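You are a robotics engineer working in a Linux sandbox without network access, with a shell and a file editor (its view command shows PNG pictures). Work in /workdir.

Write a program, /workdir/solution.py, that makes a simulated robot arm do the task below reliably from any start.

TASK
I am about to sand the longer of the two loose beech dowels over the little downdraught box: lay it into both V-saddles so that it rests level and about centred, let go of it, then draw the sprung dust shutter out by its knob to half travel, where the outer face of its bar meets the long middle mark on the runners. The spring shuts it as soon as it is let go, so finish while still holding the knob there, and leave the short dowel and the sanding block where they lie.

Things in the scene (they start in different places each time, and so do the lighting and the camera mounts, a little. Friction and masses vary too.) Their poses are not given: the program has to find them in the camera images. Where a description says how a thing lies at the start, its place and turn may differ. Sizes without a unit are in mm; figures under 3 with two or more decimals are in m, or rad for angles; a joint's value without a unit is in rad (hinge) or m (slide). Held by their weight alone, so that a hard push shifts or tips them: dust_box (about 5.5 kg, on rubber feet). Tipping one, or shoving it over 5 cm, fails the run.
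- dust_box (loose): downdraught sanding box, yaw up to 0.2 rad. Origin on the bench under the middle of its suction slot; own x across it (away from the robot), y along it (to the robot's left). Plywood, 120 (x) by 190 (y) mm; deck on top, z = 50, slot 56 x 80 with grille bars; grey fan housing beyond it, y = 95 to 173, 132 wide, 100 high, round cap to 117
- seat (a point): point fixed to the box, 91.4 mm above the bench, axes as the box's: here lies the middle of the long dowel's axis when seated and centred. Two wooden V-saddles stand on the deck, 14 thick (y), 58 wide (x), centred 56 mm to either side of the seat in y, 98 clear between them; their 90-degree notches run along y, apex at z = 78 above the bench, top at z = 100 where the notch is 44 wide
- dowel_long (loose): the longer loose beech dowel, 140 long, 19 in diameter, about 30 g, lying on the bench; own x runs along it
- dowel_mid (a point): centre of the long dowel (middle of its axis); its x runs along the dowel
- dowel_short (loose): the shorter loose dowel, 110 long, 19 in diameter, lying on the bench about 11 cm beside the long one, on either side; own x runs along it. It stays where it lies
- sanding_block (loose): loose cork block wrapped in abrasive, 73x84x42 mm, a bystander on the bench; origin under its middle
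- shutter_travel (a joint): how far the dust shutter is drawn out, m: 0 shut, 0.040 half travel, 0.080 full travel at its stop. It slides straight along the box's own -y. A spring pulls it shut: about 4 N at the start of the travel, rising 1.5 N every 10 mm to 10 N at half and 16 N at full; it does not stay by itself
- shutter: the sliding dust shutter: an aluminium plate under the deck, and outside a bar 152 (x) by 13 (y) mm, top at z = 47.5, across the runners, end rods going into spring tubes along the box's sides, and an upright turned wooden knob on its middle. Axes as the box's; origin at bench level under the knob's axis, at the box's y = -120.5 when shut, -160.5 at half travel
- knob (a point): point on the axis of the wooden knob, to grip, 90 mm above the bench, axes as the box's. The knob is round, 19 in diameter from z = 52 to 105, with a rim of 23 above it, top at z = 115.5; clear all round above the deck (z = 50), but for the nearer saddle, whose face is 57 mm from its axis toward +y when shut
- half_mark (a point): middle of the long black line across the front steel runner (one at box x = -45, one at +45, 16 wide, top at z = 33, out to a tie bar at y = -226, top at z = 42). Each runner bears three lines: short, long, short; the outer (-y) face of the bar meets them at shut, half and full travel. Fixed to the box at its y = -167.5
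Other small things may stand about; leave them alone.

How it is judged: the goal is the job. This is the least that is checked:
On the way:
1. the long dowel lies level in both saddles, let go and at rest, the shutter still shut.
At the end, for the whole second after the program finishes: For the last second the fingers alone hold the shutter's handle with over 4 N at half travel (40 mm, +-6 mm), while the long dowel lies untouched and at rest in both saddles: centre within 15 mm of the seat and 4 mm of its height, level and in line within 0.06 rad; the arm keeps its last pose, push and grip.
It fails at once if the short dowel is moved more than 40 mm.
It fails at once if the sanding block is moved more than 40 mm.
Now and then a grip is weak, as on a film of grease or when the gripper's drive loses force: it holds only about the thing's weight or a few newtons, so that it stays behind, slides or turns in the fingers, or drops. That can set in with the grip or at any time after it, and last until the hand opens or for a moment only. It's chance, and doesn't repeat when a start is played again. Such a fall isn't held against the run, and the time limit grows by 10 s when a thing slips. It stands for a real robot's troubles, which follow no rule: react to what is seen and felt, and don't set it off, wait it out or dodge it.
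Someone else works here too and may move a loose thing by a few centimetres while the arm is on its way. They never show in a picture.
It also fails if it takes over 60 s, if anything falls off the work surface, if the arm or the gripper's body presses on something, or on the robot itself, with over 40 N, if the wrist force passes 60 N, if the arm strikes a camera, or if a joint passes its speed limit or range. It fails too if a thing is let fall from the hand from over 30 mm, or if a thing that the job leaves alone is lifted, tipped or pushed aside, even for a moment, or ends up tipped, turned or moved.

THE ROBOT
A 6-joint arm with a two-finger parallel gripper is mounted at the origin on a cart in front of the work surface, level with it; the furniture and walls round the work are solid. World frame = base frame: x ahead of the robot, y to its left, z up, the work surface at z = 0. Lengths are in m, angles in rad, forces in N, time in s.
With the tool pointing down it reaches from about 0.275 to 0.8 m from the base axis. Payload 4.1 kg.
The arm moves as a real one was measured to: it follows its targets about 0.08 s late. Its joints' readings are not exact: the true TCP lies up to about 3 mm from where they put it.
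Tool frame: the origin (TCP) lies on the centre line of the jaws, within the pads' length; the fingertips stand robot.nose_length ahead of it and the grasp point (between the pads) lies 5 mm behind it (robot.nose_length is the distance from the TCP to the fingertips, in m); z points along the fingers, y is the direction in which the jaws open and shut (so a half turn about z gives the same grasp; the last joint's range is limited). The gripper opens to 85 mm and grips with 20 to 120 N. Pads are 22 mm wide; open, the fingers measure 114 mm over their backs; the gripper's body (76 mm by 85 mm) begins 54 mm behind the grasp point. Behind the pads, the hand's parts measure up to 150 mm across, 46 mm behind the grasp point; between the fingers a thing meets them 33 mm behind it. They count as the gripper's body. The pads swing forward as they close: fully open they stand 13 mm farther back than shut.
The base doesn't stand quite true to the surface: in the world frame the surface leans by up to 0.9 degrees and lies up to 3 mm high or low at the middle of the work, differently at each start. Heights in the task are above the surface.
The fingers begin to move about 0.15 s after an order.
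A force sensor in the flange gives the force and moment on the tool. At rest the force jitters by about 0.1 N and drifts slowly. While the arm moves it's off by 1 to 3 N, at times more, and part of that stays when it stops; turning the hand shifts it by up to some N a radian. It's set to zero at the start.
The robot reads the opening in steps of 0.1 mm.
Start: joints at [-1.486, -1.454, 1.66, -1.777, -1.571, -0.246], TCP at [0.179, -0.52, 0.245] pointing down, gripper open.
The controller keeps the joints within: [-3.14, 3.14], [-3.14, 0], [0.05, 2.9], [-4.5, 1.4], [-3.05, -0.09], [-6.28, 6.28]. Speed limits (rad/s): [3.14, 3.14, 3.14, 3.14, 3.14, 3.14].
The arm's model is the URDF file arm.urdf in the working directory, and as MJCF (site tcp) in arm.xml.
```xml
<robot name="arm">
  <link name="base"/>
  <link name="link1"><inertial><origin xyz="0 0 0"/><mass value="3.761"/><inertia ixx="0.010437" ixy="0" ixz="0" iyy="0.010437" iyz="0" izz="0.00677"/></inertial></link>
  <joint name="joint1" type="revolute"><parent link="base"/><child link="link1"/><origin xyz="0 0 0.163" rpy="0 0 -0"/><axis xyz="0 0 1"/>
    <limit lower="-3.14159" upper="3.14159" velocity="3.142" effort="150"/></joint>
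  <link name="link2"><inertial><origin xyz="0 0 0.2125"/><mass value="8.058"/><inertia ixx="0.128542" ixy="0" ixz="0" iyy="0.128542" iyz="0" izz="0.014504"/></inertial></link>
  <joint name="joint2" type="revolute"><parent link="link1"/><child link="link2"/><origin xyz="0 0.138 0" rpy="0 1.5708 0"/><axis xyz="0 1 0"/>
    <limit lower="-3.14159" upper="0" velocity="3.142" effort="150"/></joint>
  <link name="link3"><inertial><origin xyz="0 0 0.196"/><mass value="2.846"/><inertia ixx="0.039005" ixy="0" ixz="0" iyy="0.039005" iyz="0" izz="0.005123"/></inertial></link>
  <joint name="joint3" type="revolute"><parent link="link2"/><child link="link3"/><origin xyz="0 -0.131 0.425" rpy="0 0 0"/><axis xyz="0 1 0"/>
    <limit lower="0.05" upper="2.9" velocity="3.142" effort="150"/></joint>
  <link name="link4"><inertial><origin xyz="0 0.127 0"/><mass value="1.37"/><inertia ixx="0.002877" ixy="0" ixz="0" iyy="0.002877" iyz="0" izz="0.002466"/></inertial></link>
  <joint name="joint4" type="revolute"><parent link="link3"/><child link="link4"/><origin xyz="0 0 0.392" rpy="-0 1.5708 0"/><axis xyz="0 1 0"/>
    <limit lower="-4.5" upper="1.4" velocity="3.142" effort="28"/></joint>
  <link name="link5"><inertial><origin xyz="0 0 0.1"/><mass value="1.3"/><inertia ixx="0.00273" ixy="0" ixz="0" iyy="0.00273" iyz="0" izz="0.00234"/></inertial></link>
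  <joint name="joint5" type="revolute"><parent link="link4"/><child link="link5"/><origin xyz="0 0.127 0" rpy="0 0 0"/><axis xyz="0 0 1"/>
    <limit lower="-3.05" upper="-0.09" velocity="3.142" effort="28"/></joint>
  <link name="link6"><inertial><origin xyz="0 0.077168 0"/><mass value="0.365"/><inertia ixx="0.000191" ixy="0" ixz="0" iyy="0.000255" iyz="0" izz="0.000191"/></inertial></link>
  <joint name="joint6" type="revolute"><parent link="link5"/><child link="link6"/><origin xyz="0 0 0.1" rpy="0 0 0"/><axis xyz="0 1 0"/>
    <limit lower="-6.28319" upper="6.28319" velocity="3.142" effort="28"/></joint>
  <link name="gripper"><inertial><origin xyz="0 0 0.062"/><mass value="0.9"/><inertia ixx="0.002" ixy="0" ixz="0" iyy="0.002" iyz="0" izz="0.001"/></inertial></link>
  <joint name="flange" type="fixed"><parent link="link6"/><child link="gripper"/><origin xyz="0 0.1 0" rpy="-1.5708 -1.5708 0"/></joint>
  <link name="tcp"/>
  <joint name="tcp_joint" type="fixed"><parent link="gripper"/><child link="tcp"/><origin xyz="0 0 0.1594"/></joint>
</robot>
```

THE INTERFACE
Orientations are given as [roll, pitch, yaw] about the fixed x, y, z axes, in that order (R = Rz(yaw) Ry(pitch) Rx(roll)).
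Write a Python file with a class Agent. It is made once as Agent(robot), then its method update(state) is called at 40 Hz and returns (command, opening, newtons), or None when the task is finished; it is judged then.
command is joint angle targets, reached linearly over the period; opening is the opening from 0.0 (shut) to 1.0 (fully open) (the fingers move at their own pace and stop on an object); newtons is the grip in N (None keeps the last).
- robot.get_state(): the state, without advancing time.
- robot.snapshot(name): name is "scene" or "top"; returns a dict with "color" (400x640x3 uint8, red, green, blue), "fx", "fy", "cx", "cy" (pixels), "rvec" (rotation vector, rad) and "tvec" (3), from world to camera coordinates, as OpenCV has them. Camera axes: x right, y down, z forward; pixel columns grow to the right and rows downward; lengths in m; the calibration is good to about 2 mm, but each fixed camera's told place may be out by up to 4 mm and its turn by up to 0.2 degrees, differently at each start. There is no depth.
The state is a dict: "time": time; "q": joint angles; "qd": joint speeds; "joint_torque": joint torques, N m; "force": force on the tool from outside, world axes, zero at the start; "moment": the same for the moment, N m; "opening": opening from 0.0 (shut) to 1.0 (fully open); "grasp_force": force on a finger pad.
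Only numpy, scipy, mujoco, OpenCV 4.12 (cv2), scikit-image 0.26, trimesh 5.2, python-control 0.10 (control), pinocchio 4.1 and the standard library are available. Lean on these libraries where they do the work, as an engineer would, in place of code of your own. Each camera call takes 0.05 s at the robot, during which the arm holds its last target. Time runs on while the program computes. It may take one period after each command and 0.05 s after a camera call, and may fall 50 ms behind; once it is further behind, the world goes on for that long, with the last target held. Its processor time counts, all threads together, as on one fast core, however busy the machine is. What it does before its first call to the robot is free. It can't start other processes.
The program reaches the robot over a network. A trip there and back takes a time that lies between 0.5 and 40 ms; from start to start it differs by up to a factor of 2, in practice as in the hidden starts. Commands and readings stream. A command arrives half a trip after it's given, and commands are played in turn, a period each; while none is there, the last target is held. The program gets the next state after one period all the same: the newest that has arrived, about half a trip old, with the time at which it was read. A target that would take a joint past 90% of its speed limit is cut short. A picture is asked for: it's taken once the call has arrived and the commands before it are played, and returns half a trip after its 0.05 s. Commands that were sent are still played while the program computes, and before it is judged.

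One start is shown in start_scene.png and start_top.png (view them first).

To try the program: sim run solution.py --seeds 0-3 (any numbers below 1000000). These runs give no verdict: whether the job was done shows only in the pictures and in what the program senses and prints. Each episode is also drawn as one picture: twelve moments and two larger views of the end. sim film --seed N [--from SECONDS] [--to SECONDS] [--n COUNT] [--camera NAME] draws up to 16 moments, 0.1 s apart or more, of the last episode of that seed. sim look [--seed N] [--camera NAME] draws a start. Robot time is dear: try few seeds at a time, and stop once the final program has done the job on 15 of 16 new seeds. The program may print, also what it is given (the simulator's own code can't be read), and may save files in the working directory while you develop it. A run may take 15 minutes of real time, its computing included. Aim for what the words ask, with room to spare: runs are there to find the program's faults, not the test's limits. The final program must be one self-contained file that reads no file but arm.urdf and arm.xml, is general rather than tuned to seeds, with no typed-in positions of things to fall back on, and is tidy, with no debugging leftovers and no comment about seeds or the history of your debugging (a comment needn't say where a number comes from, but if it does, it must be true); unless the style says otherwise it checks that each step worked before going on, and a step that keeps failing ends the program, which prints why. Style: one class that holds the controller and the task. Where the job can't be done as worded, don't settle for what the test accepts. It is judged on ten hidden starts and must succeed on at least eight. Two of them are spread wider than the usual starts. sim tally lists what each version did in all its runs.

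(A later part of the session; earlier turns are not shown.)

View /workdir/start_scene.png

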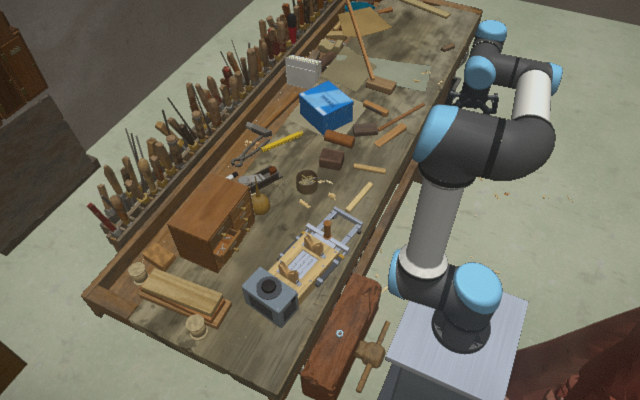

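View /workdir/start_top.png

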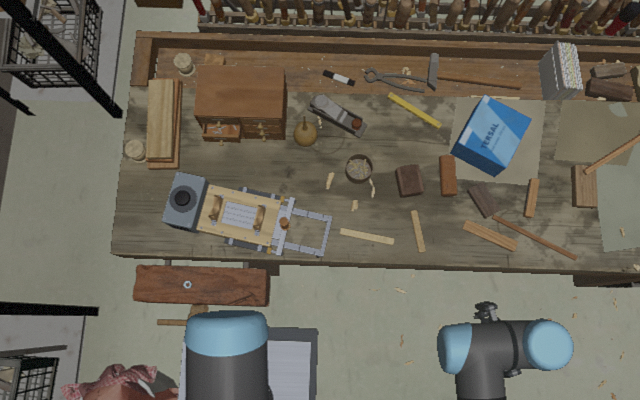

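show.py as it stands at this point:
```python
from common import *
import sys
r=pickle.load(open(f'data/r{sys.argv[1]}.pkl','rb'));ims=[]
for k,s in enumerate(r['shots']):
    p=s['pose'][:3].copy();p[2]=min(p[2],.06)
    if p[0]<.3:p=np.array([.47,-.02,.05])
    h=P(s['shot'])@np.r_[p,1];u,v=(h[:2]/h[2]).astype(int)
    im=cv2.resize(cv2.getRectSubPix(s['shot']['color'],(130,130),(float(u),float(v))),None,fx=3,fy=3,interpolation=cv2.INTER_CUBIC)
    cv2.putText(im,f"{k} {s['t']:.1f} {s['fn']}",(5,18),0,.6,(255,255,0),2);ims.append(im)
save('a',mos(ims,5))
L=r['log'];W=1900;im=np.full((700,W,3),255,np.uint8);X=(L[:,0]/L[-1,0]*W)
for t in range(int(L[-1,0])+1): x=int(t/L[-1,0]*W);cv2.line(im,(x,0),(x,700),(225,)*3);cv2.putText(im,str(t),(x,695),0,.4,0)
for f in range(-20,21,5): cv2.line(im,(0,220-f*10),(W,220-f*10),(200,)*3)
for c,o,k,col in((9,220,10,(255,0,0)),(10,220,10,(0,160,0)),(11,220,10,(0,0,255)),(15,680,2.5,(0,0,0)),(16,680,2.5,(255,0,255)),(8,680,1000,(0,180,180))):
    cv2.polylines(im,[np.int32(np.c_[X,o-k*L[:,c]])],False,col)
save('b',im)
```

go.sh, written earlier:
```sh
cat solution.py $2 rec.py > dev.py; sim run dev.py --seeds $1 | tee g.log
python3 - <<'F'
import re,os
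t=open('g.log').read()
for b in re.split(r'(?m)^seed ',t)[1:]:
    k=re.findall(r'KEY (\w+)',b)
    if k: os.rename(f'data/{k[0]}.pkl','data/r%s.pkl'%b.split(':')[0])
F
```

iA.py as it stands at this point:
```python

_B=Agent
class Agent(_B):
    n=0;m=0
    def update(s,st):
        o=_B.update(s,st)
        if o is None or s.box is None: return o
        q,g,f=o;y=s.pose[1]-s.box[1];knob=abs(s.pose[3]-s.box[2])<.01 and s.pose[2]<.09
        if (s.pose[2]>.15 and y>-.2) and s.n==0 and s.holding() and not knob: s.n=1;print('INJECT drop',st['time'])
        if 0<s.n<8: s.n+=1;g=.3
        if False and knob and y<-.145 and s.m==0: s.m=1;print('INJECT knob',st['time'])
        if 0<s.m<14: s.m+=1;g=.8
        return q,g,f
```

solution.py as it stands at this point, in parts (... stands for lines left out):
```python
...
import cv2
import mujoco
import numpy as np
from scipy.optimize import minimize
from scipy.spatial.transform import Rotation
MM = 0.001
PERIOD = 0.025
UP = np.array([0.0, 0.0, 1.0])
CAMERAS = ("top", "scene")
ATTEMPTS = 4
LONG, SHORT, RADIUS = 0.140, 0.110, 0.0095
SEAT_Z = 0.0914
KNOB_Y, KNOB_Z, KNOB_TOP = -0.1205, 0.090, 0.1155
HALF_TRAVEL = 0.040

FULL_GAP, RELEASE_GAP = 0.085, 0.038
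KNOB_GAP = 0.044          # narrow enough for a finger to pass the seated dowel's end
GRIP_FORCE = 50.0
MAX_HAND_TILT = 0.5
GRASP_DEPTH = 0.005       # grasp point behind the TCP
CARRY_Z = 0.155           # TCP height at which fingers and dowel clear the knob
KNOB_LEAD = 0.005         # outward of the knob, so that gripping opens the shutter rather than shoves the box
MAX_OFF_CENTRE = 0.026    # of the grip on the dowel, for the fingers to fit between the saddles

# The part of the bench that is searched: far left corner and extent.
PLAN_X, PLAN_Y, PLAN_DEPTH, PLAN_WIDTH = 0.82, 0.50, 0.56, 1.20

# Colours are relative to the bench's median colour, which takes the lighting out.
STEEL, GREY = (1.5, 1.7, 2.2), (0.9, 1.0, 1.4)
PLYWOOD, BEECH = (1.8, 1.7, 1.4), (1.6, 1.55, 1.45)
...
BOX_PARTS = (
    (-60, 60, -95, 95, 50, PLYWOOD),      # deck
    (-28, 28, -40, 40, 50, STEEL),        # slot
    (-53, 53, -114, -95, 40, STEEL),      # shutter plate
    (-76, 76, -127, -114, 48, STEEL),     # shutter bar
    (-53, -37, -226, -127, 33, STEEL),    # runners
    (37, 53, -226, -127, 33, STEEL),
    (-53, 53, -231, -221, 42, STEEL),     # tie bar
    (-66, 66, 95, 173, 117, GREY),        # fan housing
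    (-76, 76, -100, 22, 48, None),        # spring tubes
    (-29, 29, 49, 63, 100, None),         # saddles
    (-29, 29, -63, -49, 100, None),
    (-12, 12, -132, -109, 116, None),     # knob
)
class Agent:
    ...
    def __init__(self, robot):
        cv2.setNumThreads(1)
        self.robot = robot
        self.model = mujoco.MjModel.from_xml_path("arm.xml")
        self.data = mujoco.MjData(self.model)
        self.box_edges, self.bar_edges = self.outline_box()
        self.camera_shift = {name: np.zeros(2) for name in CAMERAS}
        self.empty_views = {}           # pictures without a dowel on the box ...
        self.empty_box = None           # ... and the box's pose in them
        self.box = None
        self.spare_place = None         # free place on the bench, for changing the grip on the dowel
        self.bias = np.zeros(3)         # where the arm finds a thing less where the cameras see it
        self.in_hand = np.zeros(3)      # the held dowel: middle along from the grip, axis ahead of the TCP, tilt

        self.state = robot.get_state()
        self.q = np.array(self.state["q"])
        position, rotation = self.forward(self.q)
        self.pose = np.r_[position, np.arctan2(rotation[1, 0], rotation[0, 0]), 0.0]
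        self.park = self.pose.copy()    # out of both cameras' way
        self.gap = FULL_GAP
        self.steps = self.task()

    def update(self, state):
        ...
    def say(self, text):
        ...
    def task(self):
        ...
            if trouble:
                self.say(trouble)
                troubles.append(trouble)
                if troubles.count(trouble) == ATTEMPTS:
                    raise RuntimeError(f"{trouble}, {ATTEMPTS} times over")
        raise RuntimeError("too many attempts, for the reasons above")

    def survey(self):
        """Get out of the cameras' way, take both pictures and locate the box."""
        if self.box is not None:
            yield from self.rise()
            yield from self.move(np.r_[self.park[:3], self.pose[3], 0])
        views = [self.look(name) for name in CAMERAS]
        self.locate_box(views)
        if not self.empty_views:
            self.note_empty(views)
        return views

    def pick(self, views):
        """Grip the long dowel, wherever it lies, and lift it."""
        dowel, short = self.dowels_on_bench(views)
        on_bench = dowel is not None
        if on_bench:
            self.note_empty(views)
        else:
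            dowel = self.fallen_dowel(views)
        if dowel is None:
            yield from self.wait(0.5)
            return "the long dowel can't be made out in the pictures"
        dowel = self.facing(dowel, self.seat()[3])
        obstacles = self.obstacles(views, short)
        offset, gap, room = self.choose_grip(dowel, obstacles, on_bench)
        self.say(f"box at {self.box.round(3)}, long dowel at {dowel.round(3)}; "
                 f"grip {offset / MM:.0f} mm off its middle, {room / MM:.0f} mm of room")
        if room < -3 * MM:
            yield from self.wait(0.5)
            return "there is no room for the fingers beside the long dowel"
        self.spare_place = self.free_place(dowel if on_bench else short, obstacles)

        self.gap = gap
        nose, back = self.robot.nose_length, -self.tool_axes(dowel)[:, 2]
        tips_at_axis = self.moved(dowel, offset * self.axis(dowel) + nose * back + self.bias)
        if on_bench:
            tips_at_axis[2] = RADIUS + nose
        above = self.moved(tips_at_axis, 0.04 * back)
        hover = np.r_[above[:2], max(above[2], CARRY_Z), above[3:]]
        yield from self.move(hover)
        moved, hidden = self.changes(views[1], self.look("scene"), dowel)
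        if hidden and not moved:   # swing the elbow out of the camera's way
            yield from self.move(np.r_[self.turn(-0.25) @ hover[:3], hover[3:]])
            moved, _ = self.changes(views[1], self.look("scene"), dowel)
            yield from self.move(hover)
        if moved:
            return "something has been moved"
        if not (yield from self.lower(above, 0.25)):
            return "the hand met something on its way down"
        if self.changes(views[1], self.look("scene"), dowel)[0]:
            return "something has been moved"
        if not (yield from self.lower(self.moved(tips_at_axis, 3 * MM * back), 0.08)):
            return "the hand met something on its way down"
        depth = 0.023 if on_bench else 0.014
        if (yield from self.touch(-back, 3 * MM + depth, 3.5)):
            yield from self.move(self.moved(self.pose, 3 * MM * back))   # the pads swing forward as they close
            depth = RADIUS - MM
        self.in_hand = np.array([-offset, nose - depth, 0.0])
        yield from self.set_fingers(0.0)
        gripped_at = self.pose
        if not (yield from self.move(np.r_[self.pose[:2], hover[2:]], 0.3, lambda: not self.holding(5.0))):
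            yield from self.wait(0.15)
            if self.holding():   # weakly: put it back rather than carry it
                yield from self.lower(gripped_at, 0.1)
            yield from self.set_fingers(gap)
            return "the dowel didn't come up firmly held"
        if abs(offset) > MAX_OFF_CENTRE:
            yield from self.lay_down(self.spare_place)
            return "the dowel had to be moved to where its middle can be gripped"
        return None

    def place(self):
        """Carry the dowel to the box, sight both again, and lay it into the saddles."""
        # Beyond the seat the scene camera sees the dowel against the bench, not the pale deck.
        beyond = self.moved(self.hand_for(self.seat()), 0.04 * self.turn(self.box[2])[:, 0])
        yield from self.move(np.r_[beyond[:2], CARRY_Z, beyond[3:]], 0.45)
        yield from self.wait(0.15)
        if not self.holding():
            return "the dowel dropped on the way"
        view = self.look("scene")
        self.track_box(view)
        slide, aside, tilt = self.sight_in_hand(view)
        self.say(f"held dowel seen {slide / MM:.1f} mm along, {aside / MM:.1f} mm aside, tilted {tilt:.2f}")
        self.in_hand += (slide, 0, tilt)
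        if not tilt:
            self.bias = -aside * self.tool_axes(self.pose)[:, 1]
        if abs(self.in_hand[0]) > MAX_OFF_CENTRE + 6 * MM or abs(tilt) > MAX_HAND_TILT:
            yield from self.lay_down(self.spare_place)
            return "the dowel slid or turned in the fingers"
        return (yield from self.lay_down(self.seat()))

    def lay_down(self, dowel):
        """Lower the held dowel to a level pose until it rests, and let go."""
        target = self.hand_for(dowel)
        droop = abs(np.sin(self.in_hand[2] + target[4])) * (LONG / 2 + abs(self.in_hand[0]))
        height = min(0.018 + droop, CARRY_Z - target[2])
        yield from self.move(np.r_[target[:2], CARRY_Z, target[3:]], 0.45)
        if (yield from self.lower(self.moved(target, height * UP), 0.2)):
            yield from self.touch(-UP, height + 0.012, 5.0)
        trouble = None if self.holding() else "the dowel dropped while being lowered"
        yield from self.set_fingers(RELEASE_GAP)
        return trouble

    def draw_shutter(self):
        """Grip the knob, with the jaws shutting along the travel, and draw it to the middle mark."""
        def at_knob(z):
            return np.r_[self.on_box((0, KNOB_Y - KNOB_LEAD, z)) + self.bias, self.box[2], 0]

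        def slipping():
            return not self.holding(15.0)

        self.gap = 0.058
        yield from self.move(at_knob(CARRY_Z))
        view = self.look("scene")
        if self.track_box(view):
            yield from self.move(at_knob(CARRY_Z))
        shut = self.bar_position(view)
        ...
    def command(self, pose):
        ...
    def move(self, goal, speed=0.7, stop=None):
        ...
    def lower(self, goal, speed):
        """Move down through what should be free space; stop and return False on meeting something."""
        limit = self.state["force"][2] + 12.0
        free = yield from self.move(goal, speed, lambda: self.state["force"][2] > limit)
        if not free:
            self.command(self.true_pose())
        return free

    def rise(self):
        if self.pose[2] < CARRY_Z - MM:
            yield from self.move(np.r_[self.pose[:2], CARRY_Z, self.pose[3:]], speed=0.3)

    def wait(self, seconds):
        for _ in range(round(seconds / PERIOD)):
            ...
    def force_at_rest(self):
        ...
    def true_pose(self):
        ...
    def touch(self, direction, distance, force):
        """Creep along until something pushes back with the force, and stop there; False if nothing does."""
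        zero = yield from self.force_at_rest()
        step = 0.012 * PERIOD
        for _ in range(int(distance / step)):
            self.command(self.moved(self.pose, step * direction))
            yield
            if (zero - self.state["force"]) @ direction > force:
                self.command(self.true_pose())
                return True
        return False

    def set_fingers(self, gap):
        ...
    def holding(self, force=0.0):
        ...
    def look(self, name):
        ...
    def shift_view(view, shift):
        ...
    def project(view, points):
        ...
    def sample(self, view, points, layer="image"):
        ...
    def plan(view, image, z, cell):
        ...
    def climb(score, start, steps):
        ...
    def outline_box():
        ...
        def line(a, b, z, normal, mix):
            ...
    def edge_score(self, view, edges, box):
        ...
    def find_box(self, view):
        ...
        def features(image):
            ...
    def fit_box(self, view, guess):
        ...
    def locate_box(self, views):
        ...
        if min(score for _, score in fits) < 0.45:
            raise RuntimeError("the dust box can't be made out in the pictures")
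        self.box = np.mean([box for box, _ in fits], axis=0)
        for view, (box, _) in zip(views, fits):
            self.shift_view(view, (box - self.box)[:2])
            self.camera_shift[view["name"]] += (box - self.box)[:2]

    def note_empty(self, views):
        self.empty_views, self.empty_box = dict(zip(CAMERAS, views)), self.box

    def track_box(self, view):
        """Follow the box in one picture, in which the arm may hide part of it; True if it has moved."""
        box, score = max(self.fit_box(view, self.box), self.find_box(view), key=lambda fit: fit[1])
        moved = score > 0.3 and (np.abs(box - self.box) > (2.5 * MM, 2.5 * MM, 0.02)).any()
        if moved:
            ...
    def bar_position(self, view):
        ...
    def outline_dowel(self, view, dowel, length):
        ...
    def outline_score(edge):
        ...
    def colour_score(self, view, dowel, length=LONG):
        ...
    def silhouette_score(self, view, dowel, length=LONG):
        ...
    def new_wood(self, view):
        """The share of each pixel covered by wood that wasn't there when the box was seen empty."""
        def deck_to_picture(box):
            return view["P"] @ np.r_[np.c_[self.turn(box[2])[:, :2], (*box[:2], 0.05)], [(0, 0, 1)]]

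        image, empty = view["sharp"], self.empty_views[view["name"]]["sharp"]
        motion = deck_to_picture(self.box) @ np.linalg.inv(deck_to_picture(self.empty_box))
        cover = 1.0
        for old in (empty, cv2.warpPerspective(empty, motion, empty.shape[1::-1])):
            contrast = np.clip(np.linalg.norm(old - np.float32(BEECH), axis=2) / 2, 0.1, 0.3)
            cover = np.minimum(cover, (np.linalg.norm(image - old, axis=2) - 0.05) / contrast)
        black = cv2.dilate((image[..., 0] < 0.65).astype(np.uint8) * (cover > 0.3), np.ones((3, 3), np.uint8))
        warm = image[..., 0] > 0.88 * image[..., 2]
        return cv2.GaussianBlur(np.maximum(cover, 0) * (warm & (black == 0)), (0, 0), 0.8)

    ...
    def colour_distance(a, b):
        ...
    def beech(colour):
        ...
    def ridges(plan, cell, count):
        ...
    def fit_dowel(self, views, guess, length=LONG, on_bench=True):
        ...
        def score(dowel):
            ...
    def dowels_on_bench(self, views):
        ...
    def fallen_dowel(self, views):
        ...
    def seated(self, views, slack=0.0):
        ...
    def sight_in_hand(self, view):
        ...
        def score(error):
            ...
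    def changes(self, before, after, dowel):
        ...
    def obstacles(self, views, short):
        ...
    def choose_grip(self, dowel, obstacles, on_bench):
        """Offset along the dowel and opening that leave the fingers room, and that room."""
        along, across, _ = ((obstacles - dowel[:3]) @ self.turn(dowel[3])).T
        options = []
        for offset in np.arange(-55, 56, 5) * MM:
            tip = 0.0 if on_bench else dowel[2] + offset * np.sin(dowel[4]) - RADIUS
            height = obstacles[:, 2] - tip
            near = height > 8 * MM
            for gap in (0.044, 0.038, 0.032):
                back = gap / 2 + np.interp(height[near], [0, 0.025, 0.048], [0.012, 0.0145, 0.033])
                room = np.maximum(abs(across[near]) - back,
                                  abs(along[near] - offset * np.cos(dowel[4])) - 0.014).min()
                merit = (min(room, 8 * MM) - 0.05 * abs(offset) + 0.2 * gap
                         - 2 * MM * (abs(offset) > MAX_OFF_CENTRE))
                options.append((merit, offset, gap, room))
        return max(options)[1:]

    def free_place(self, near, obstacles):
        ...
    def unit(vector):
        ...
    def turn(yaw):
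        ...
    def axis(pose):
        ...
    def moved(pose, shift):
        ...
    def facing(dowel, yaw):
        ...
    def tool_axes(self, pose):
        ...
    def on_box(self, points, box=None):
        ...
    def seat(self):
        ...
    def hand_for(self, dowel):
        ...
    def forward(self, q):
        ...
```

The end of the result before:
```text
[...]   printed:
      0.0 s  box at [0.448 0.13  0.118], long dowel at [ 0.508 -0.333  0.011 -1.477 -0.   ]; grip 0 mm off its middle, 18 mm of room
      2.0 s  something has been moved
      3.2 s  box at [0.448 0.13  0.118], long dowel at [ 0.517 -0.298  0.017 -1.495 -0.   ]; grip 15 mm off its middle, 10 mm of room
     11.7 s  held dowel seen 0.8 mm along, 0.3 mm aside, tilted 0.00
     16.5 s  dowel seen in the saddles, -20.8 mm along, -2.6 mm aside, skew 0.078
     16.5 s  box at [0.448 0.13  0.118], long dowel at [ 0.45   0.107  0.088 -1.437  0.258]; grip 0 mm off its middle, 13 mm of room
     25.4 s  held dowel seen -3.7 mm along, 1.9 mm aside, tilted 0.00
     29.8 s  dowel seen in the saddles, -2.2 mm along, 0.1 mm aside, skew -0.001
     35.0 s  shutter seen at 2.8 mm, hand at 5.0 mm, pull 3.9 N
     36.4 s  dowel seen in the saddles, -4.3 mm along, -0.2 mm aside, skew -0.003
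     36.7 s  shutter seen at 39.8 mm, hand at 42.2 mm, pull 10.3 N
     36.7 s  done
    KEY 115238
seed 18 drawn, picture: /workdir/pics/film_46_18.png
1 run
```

```bash
cd /workdir; python3 show.py 13; python3 - <<'E'
import cv2,numpy as np
cv2.imwrite('pics/c.png',np.vstack([cv2.imread(f'pics/{n}.png')[675:] for n in('film_44_14','film_45_16')]))
E
```

View /workdir/pics/b.png

View /workdir/pics/c.png

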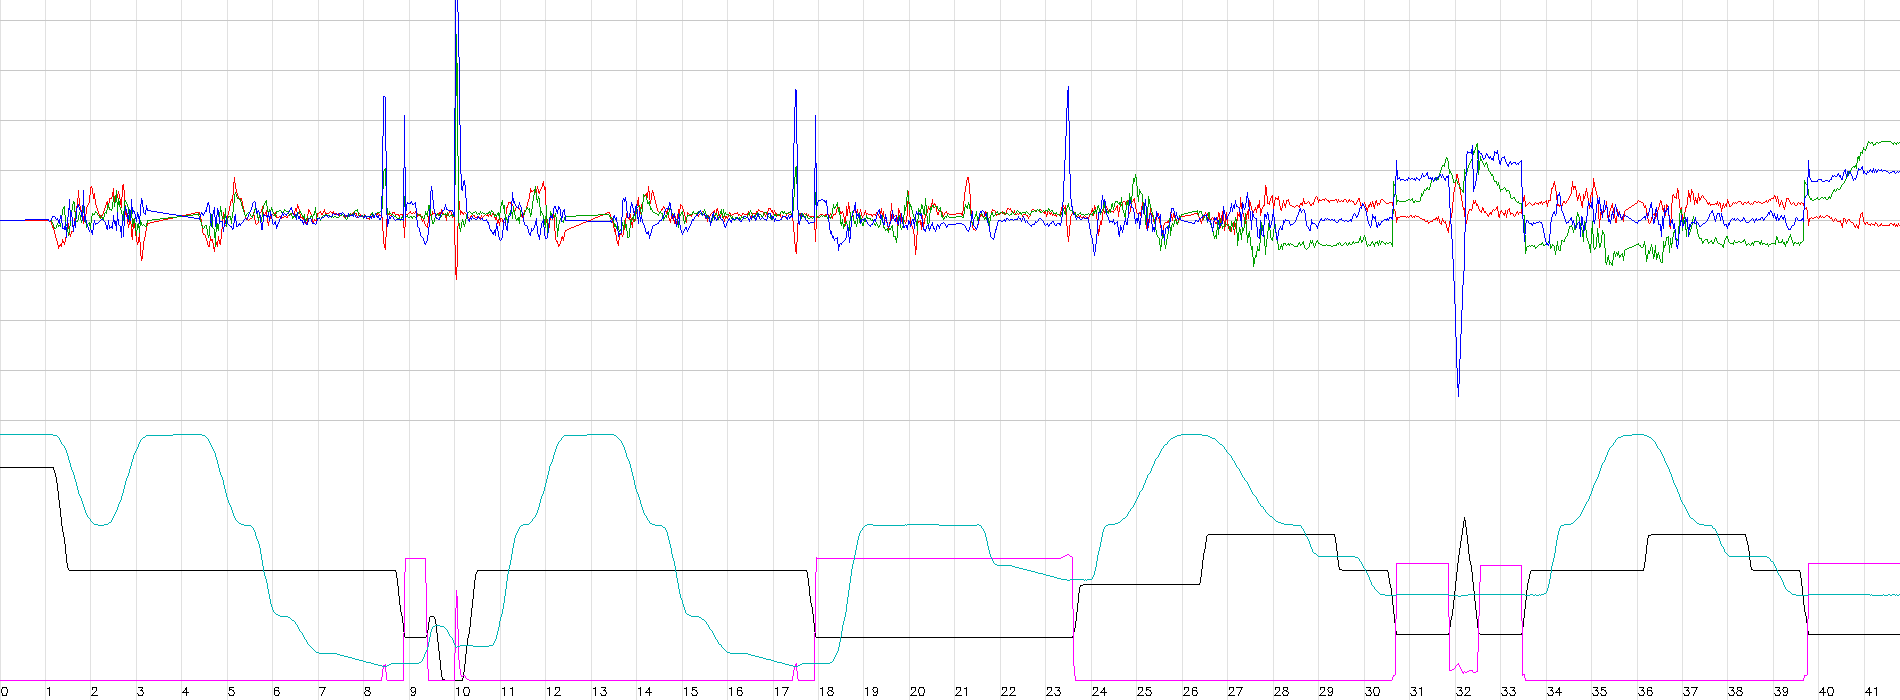

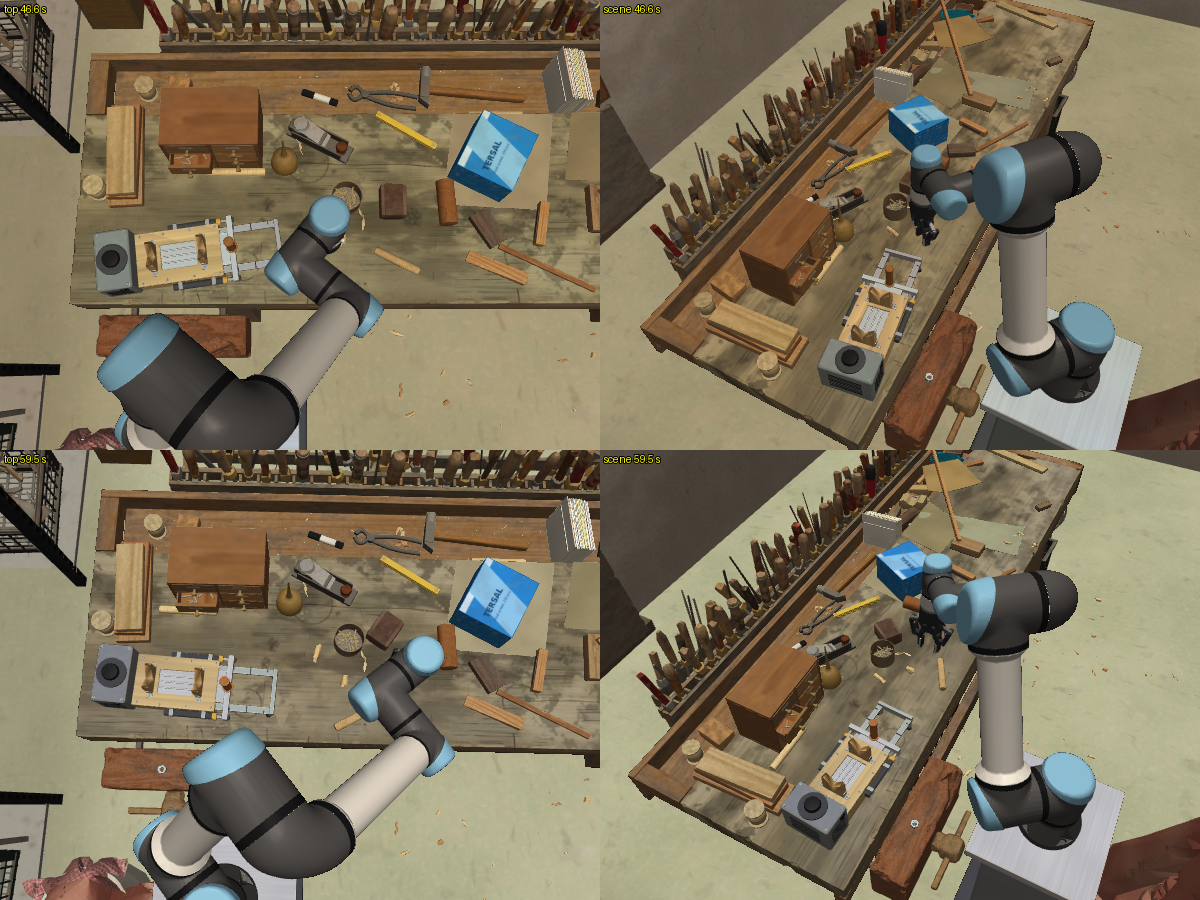

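```bash
cd /workdir; python3 - <<'E'
s=open('solution.py').read()
def between(s,a,b,new):
    i=s.index(a);j=s.index(b,i);return s[:i]+new+s[j:]
def rep(a,b):
    global s
    assert a in s,a
    s=s.replace(a,b)
s=between(s,'    def survey','    def lay_down','''    def survey(self):
        """Get out of the cameras' way, take both pictures and locate the box."""
        if self.box is not None:
            yield from self.move(np.r_[self.pose[:2], max(self.pose[2], CARRY_Z), self.pose[3:]], 0.3)
            yield from self.move(np.r_[self.park, self.pose[3], 0])
        views = [self.look(name) for name in CAMERAS]
        self.locate_box(views)
        if not self.empty_views:
            self.note_empty(views, None)
        return views

    def pick(self, views):
        """Find the long dowel, wherever it lies, and take it up near its middle."""
        dowel, short = self.dowels_on_bench(views)
        on_bench = dowel is not None
        if on_bench:
            self.note_empty(views, dowel)
        else:
            dowel = self.fallen_dowel(views)
        if dowel is None:
            yield from self.wait(0.5)   # it may still be rolling
            return "the long dowel can't be made out in the pictures"
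        dowel = self.facing(dowel, self.seat()[3])
        obstacles = self.obstacles(views, short)
        offset, gap, room = self.choose_grip(dowel, obstacles, on_bench)
        self.say(f"box at {self.box.round(3)}, long dowel at {dowel.round(3)}; "
                 f"grip {offset / MM:.0f} mm off its middle, {room / MM:.0f} mm of room")
        if room < -3 * MM or abs(dowel[4]) > 0.7:
            yield from self.wait(0.5)
            return "the fingers can't get at the long dowel as it lies"
        self.spare_place = self.free_place(dowel if on_bench else short, obstacles)

        hand = self.moved(dowel, self.tool_axes(dowel) @ (offset, 0, -self.robot.nose_length) + self.bias)
        if on_bench:
            hand[2] = RADIUS + self.robot.nose_length
        self.gap = gap
        trouble = (yield from self.approach(hand, dowel, views[1])) or (yield from self.take(offset, on_bench))
        if not trouble and abs(offset) > MAX_OFF_CENTRE:
            yield from self.lay_down(self.spare_place)
            return "the dowel had to be moved to where its middle can be gripped"
        return trouble

    def approach(self, hand, dowel, before):
        """Bring the fingertips down to the dowel's axis, unless things have moved since the survey."""
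        back = -self.tool_axes(hand)[:, 2]
        above = self.moved(hand, 0.04 * back)
        hover = np.r_[above[:2], max(above[2], CARRY_Z), above[3:]]
        yield from self.move(hover)
        moved, hidden = self.changes(before, self.look("scene"), dowel)
        if hidden and not moved:   # swing the elbow out of the camera's way
            yield from self.move(np.r_[self.turn(-0.25) @ hover[:3], hover[3:]])
            moved, _ = self.changes(before, self.look("scene"), dowel)
            yield from self.move(hover)
        if moved:
            return "something has been moved"
        if (yield from self.lower(above, 0.25)):
            if self.changes(before, self.look("scene"), dowel)[0]:
                return "something has been moved"
            if (yield from self.lower(self.moved(hand, 3 * MM * back), 0.08)):
                return None
        return "the hand met something on its way to the dowel"

    def take(self, offset, on_bench):
        """Feel for what the dowel lies on, close the fingers just above that, and lift."""
        ahead, gap = self.tool_axes(self.pose)[:, 2], self.gap
        touched = yield from self.touch(ahead, 0.026 if on_bench else 0.020, 3.5)
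        yield from self.move(self.moved(self.pose, -3.5 * MM * ahead))   # the pads swing forward as they close
        self.in_hand = np.array([-offset, self.robot.nose_length - (0.008 if touched else 0.0135), 0.0])
        yield from self.set_fingers(0.0)
        gripped_at = self.pose
        if self.holding(5.0):
            yield from self.move(self.moved(gripped_at, 0.055 * UP), 0.2)
            yield from self.wait(0.15)
            if self.holding(5.0):
                return None
            if self.holding():   # but weakly: put it back rather than carry it
                yield from self.lower(self.moved(gripped_at, CREEP_HEIGHT * UP), 0.1)
                yield from self.touch(-UP, CREEP_HEIGHT, 5.0)
        yield from self.set_fingers(gap)
        return "the dowel didn't come up firmly held"

    def place(self):
        """Carry the dowel over the saddles, sight it and the box again, and lay it in."""
        # Carried end on, a dowel that drops has no sideways speed to roll away with.
        over = self.hand_for(self.seat())
        x, y = (self.pose - over)[:2]
        heading = np.clip(np.arctan2(y, x), over[3] - 0.3, over[3] + 0.3)
        yield from self.raise_and_turn(heading)
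        yield from self.move(np.r_[over[:2], CARRY_Z, heading, 0])
        yield from self.move(np.r_[over[:2], over[2] + 0.04, over[3:]])
        yield from self.wait(0.15)
        if not self.holding():
            return "the dowel dropped on the way"
        view = self.look("scene")
        self.track_box(view)
        slide, aside, tilt = self.sight_in_hand(view)
        self.say(f"held dowel seen {slide / MM:.1f} mm along, {aside / MM:.1f} mm aside, tilted {tilt:.2f}")
        self.in_hand += (slide, 0, tilt)
        if not tilt:
            self.bias = -aside * self.tool_axes(self.pose)[:, 1]
        if abs(self.in_hand[0]) > MAX_OFF_CENTRE + 6 * MM or abs(tilt) > MAX_HAND_TILT:
            yield from self.lay_down(self.spare_place)
            return "the dowel slid or turned in the fingers"
        return (yield from self.lay_down(self.seat()))

    def raise_and_turn(self, yaw):
        """Raise the held dowel to carrying height; near the box, turn it only once it is up."""
        if np.linalg.norm(self.pose[:2] - self.box[:2]) < 0.27:
            yield from self.move(np.r_[self.pose[:2], CARRY_Z, self.pose[3], 0], 0.3)
        yield from self.move(np.r_[self.pose[:2], CARRY_Z, yaw, 0], 0.3)

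''')
s=between(s,'        height = min(0.018','        if (yield from self.lower(self.moved(target','''        height = min(CREEP_HEIGHT + droop, CARRY_Z - target[2])
        if np.linalg.norm((target - self.pose)[[0, 1, 3, 4]]) > 0.015:
            yield from self.raise_and_turn(target[3])
            yield from self.move(np.r_[target[:2], CARRY_Z, target[3:]], 0.45)
''')
s=between(s,'    def rise(self','    def wait','')
rep("self.park = self.pose.copy()    #","self.park = position            #")
rep("KNOB_LEAD = ","CREEP_HEIGHT = 0.020      # from this far above its place, the dowel is lowered by feel\nKNOB_LEAD = ")
rep('''        for _ in range(int(distance / step)):
            self.command(self.moved(self.pose, step * direction))
''','''        for advance in [step] * int(distance / step) + [0.0] * 6:   # the arm lags behind at the end
            self.command(self.moved(self.pose, advance * direction))
''')
rep('''    def note_empty(self, views):
        self.empty_views, self.empty_box = dict(zip(CAMERAS, views)), self.box
''','''    def note_empty(self, views, dowel):
        self.empty_views, self.empty_box, self.empty_dowel = dict(zip(CAMERAS, views)), self.box, dowel
''')
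rep('''pictures without a dowel on the box ...
        self.empty_box = None           # ... and the box's pose in them
''','''pictures without a dowel on the box,
        self.empty_box = None           # the box's pose in them
        self.empty_dowel = None         # and the long dowel's
''')
rep('''        black = cv2.dilate(''','''        if self.empty_dowel is not None:   # the place it has left has changed too
            ends = self.empty_dowel[:3] + np.outer((-LONG / 2, LONG / 2), self.axis(self.empty_dowel))
            cv2.line(cover, *self.project(view, ends).round().astype(np.int32), 0, 13)
        black = cv2.dilate(''')
rep("- 2 * MM * (abs(offset)","- 3 * MM * (abs(offset)")
open('solution.py','w').write(s)
E
sed -i 's/s.pose\[2\]>.15 and y>-.2)/s.pose[2]>.15 and y>-.3)/' iA.py
bash go.sh 14 iA.py; bash go.sh 22 iB.py; bash go.sh 19 iE.py
```

```text
seed 14: ran (20.74 s, 6.12 s of it while the program computed)
  peaks (forces smoothed over 0.04 s; joint_speed as a share of its limit): {'wrist_N': 11.66, 'joint_speed': 0.7}
  printed:
      0.0 s  box at [0.455 0.115 0.15 ], long dowel at [ 0.478 -0.215  0.016 -2.203 -0.   ]; grip 0 mm off its middle, 30 mm of room
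    INJECT drop 7.8417
      8.9 s  the dowel dropped on the way
     12.8 s  the long dowel can't be made out in the pictures
     14.9 s  the long dowel can't be made out in the pictures
     17.2 s  the long dowel can't be made out in the pictures
     19.4 s  the long dowel can't be made out in the pictures
     19.4 s  giving up: the long dowel can't be made out in the pictures, 4 times over
    KEY 307c7f
seed 14 drawn, picture: /workdir/pics/film_47_14.png
1 run
seed 22: ran (32.75 s, 2.42 s of it while the program computed)
  peaks (forces smoothed over 0.04 s; joint_speed as a share of its limit): {'wrist_N': 17.48, 'joint_speed': 0.69}
  printed:
      0.0 s  box at [0.474 0.06  0.063], long dowel at [ 0.447 -0.379  0.018 -2.273 -0.   ]; grip 0 mm off its middle, 46 mm of room
    INJECT drop 8.275
      8.9 s  the dowel dropped on the way
     10.9 s  dowel seen in the saddles, 7.9 mm along, 0.8 mm aside, skew 0.007
     10.9 s  box at [0.474 0.06  0.063], long dowel at [ 0.473  0.069  0.097 -1.496 -0.049]; grip 0 mm off its middle, 25 mm of room
     19.6 s  held dowel seen -3.0 mm along, 4.0 mm aside, tilted 0.00
     24.5 s  dowel seen in the saddles, -5.6 mm along, 0.9 mm aside, skew -0.009
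     29.8 s  shutter seen at 5.2 mm, hand at 5.0 mm, pull 4.2 N
     31.1 s  dowel seen in the saddles, -4.9 mm along, 1.1 mm aside, skew -0.013
     31.4 s  shutter seen at 39.8 mm, hand at 39.7 mm, pull 10.4 N
     31.4 s  done
    KEY 0f8daf
seed 22 drawn, picture: /workdir/pics/film_48_22.png
1 run
seed 19: ran (41.17 s, 2.08 s of it while the program computed)
  peaks (forces smoothed over 0.04 s; joint_speed as a share of its limit): {'wrist_N': 20.21, 'joint_speed': 0.71}
  printed:
      0.0 s  box at [ 0.477  0.094 -0.173], long dowel at [ 0.457 -0.242  0.014 -2.471 -0.   ]; grip 0 mm off its middle, 42 mm of room
    INJECT drop 6.6167
      7.8 s  the dowel didn't come up firmly held
      9.4 s  box at [ 0.477  0.094 -0.174], long dowel at [ 0.456 -0.239  0.014 -2.474 -0.   ]; grip 0 mm off its middle, 42 mm of room
     18.1 s  held dowel seen -3.5 mm along, 0.8 mm aside, tilted 0.00
     22.9 s  dowel seen in the saddles, -2.2 mm along, 0.3 mm aside, skew -0.000
     28.1 s  shutter seen at 2.5 mm, hand at 5.0 mm, pull 4.1 N
    INJECT knob 28.775
     29.5 s  shutter seen at 17.0 mm, hand at 35.4 mm, pull 8.3 N
     31.0 s  the grip on the knob gave way
     33.0 s  dowel seen in the saddles, -2.5 mm along, 0.4 mm aside, skew -0.004
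     37.5 s  shutter seen at 2.2 mm, hand at 5.0 mm, pull 3.8 N
     39.2 s  shutter seen at 37.8 mm, hand at 42.7 mm, pull 10.4 N
     39.5 s  dowel seen in the saddles, -3.7 mm along, 1.1 mm aside, skew -0.025
     39.9 s  shutter seen at 39.8 mm, hand at 45.0 mm, pull 10.7 N
     39.9 s  done
    KEY f09c41
seed 19 drawn, picture: /workdir/pics/film_49_19.png
1 run
```

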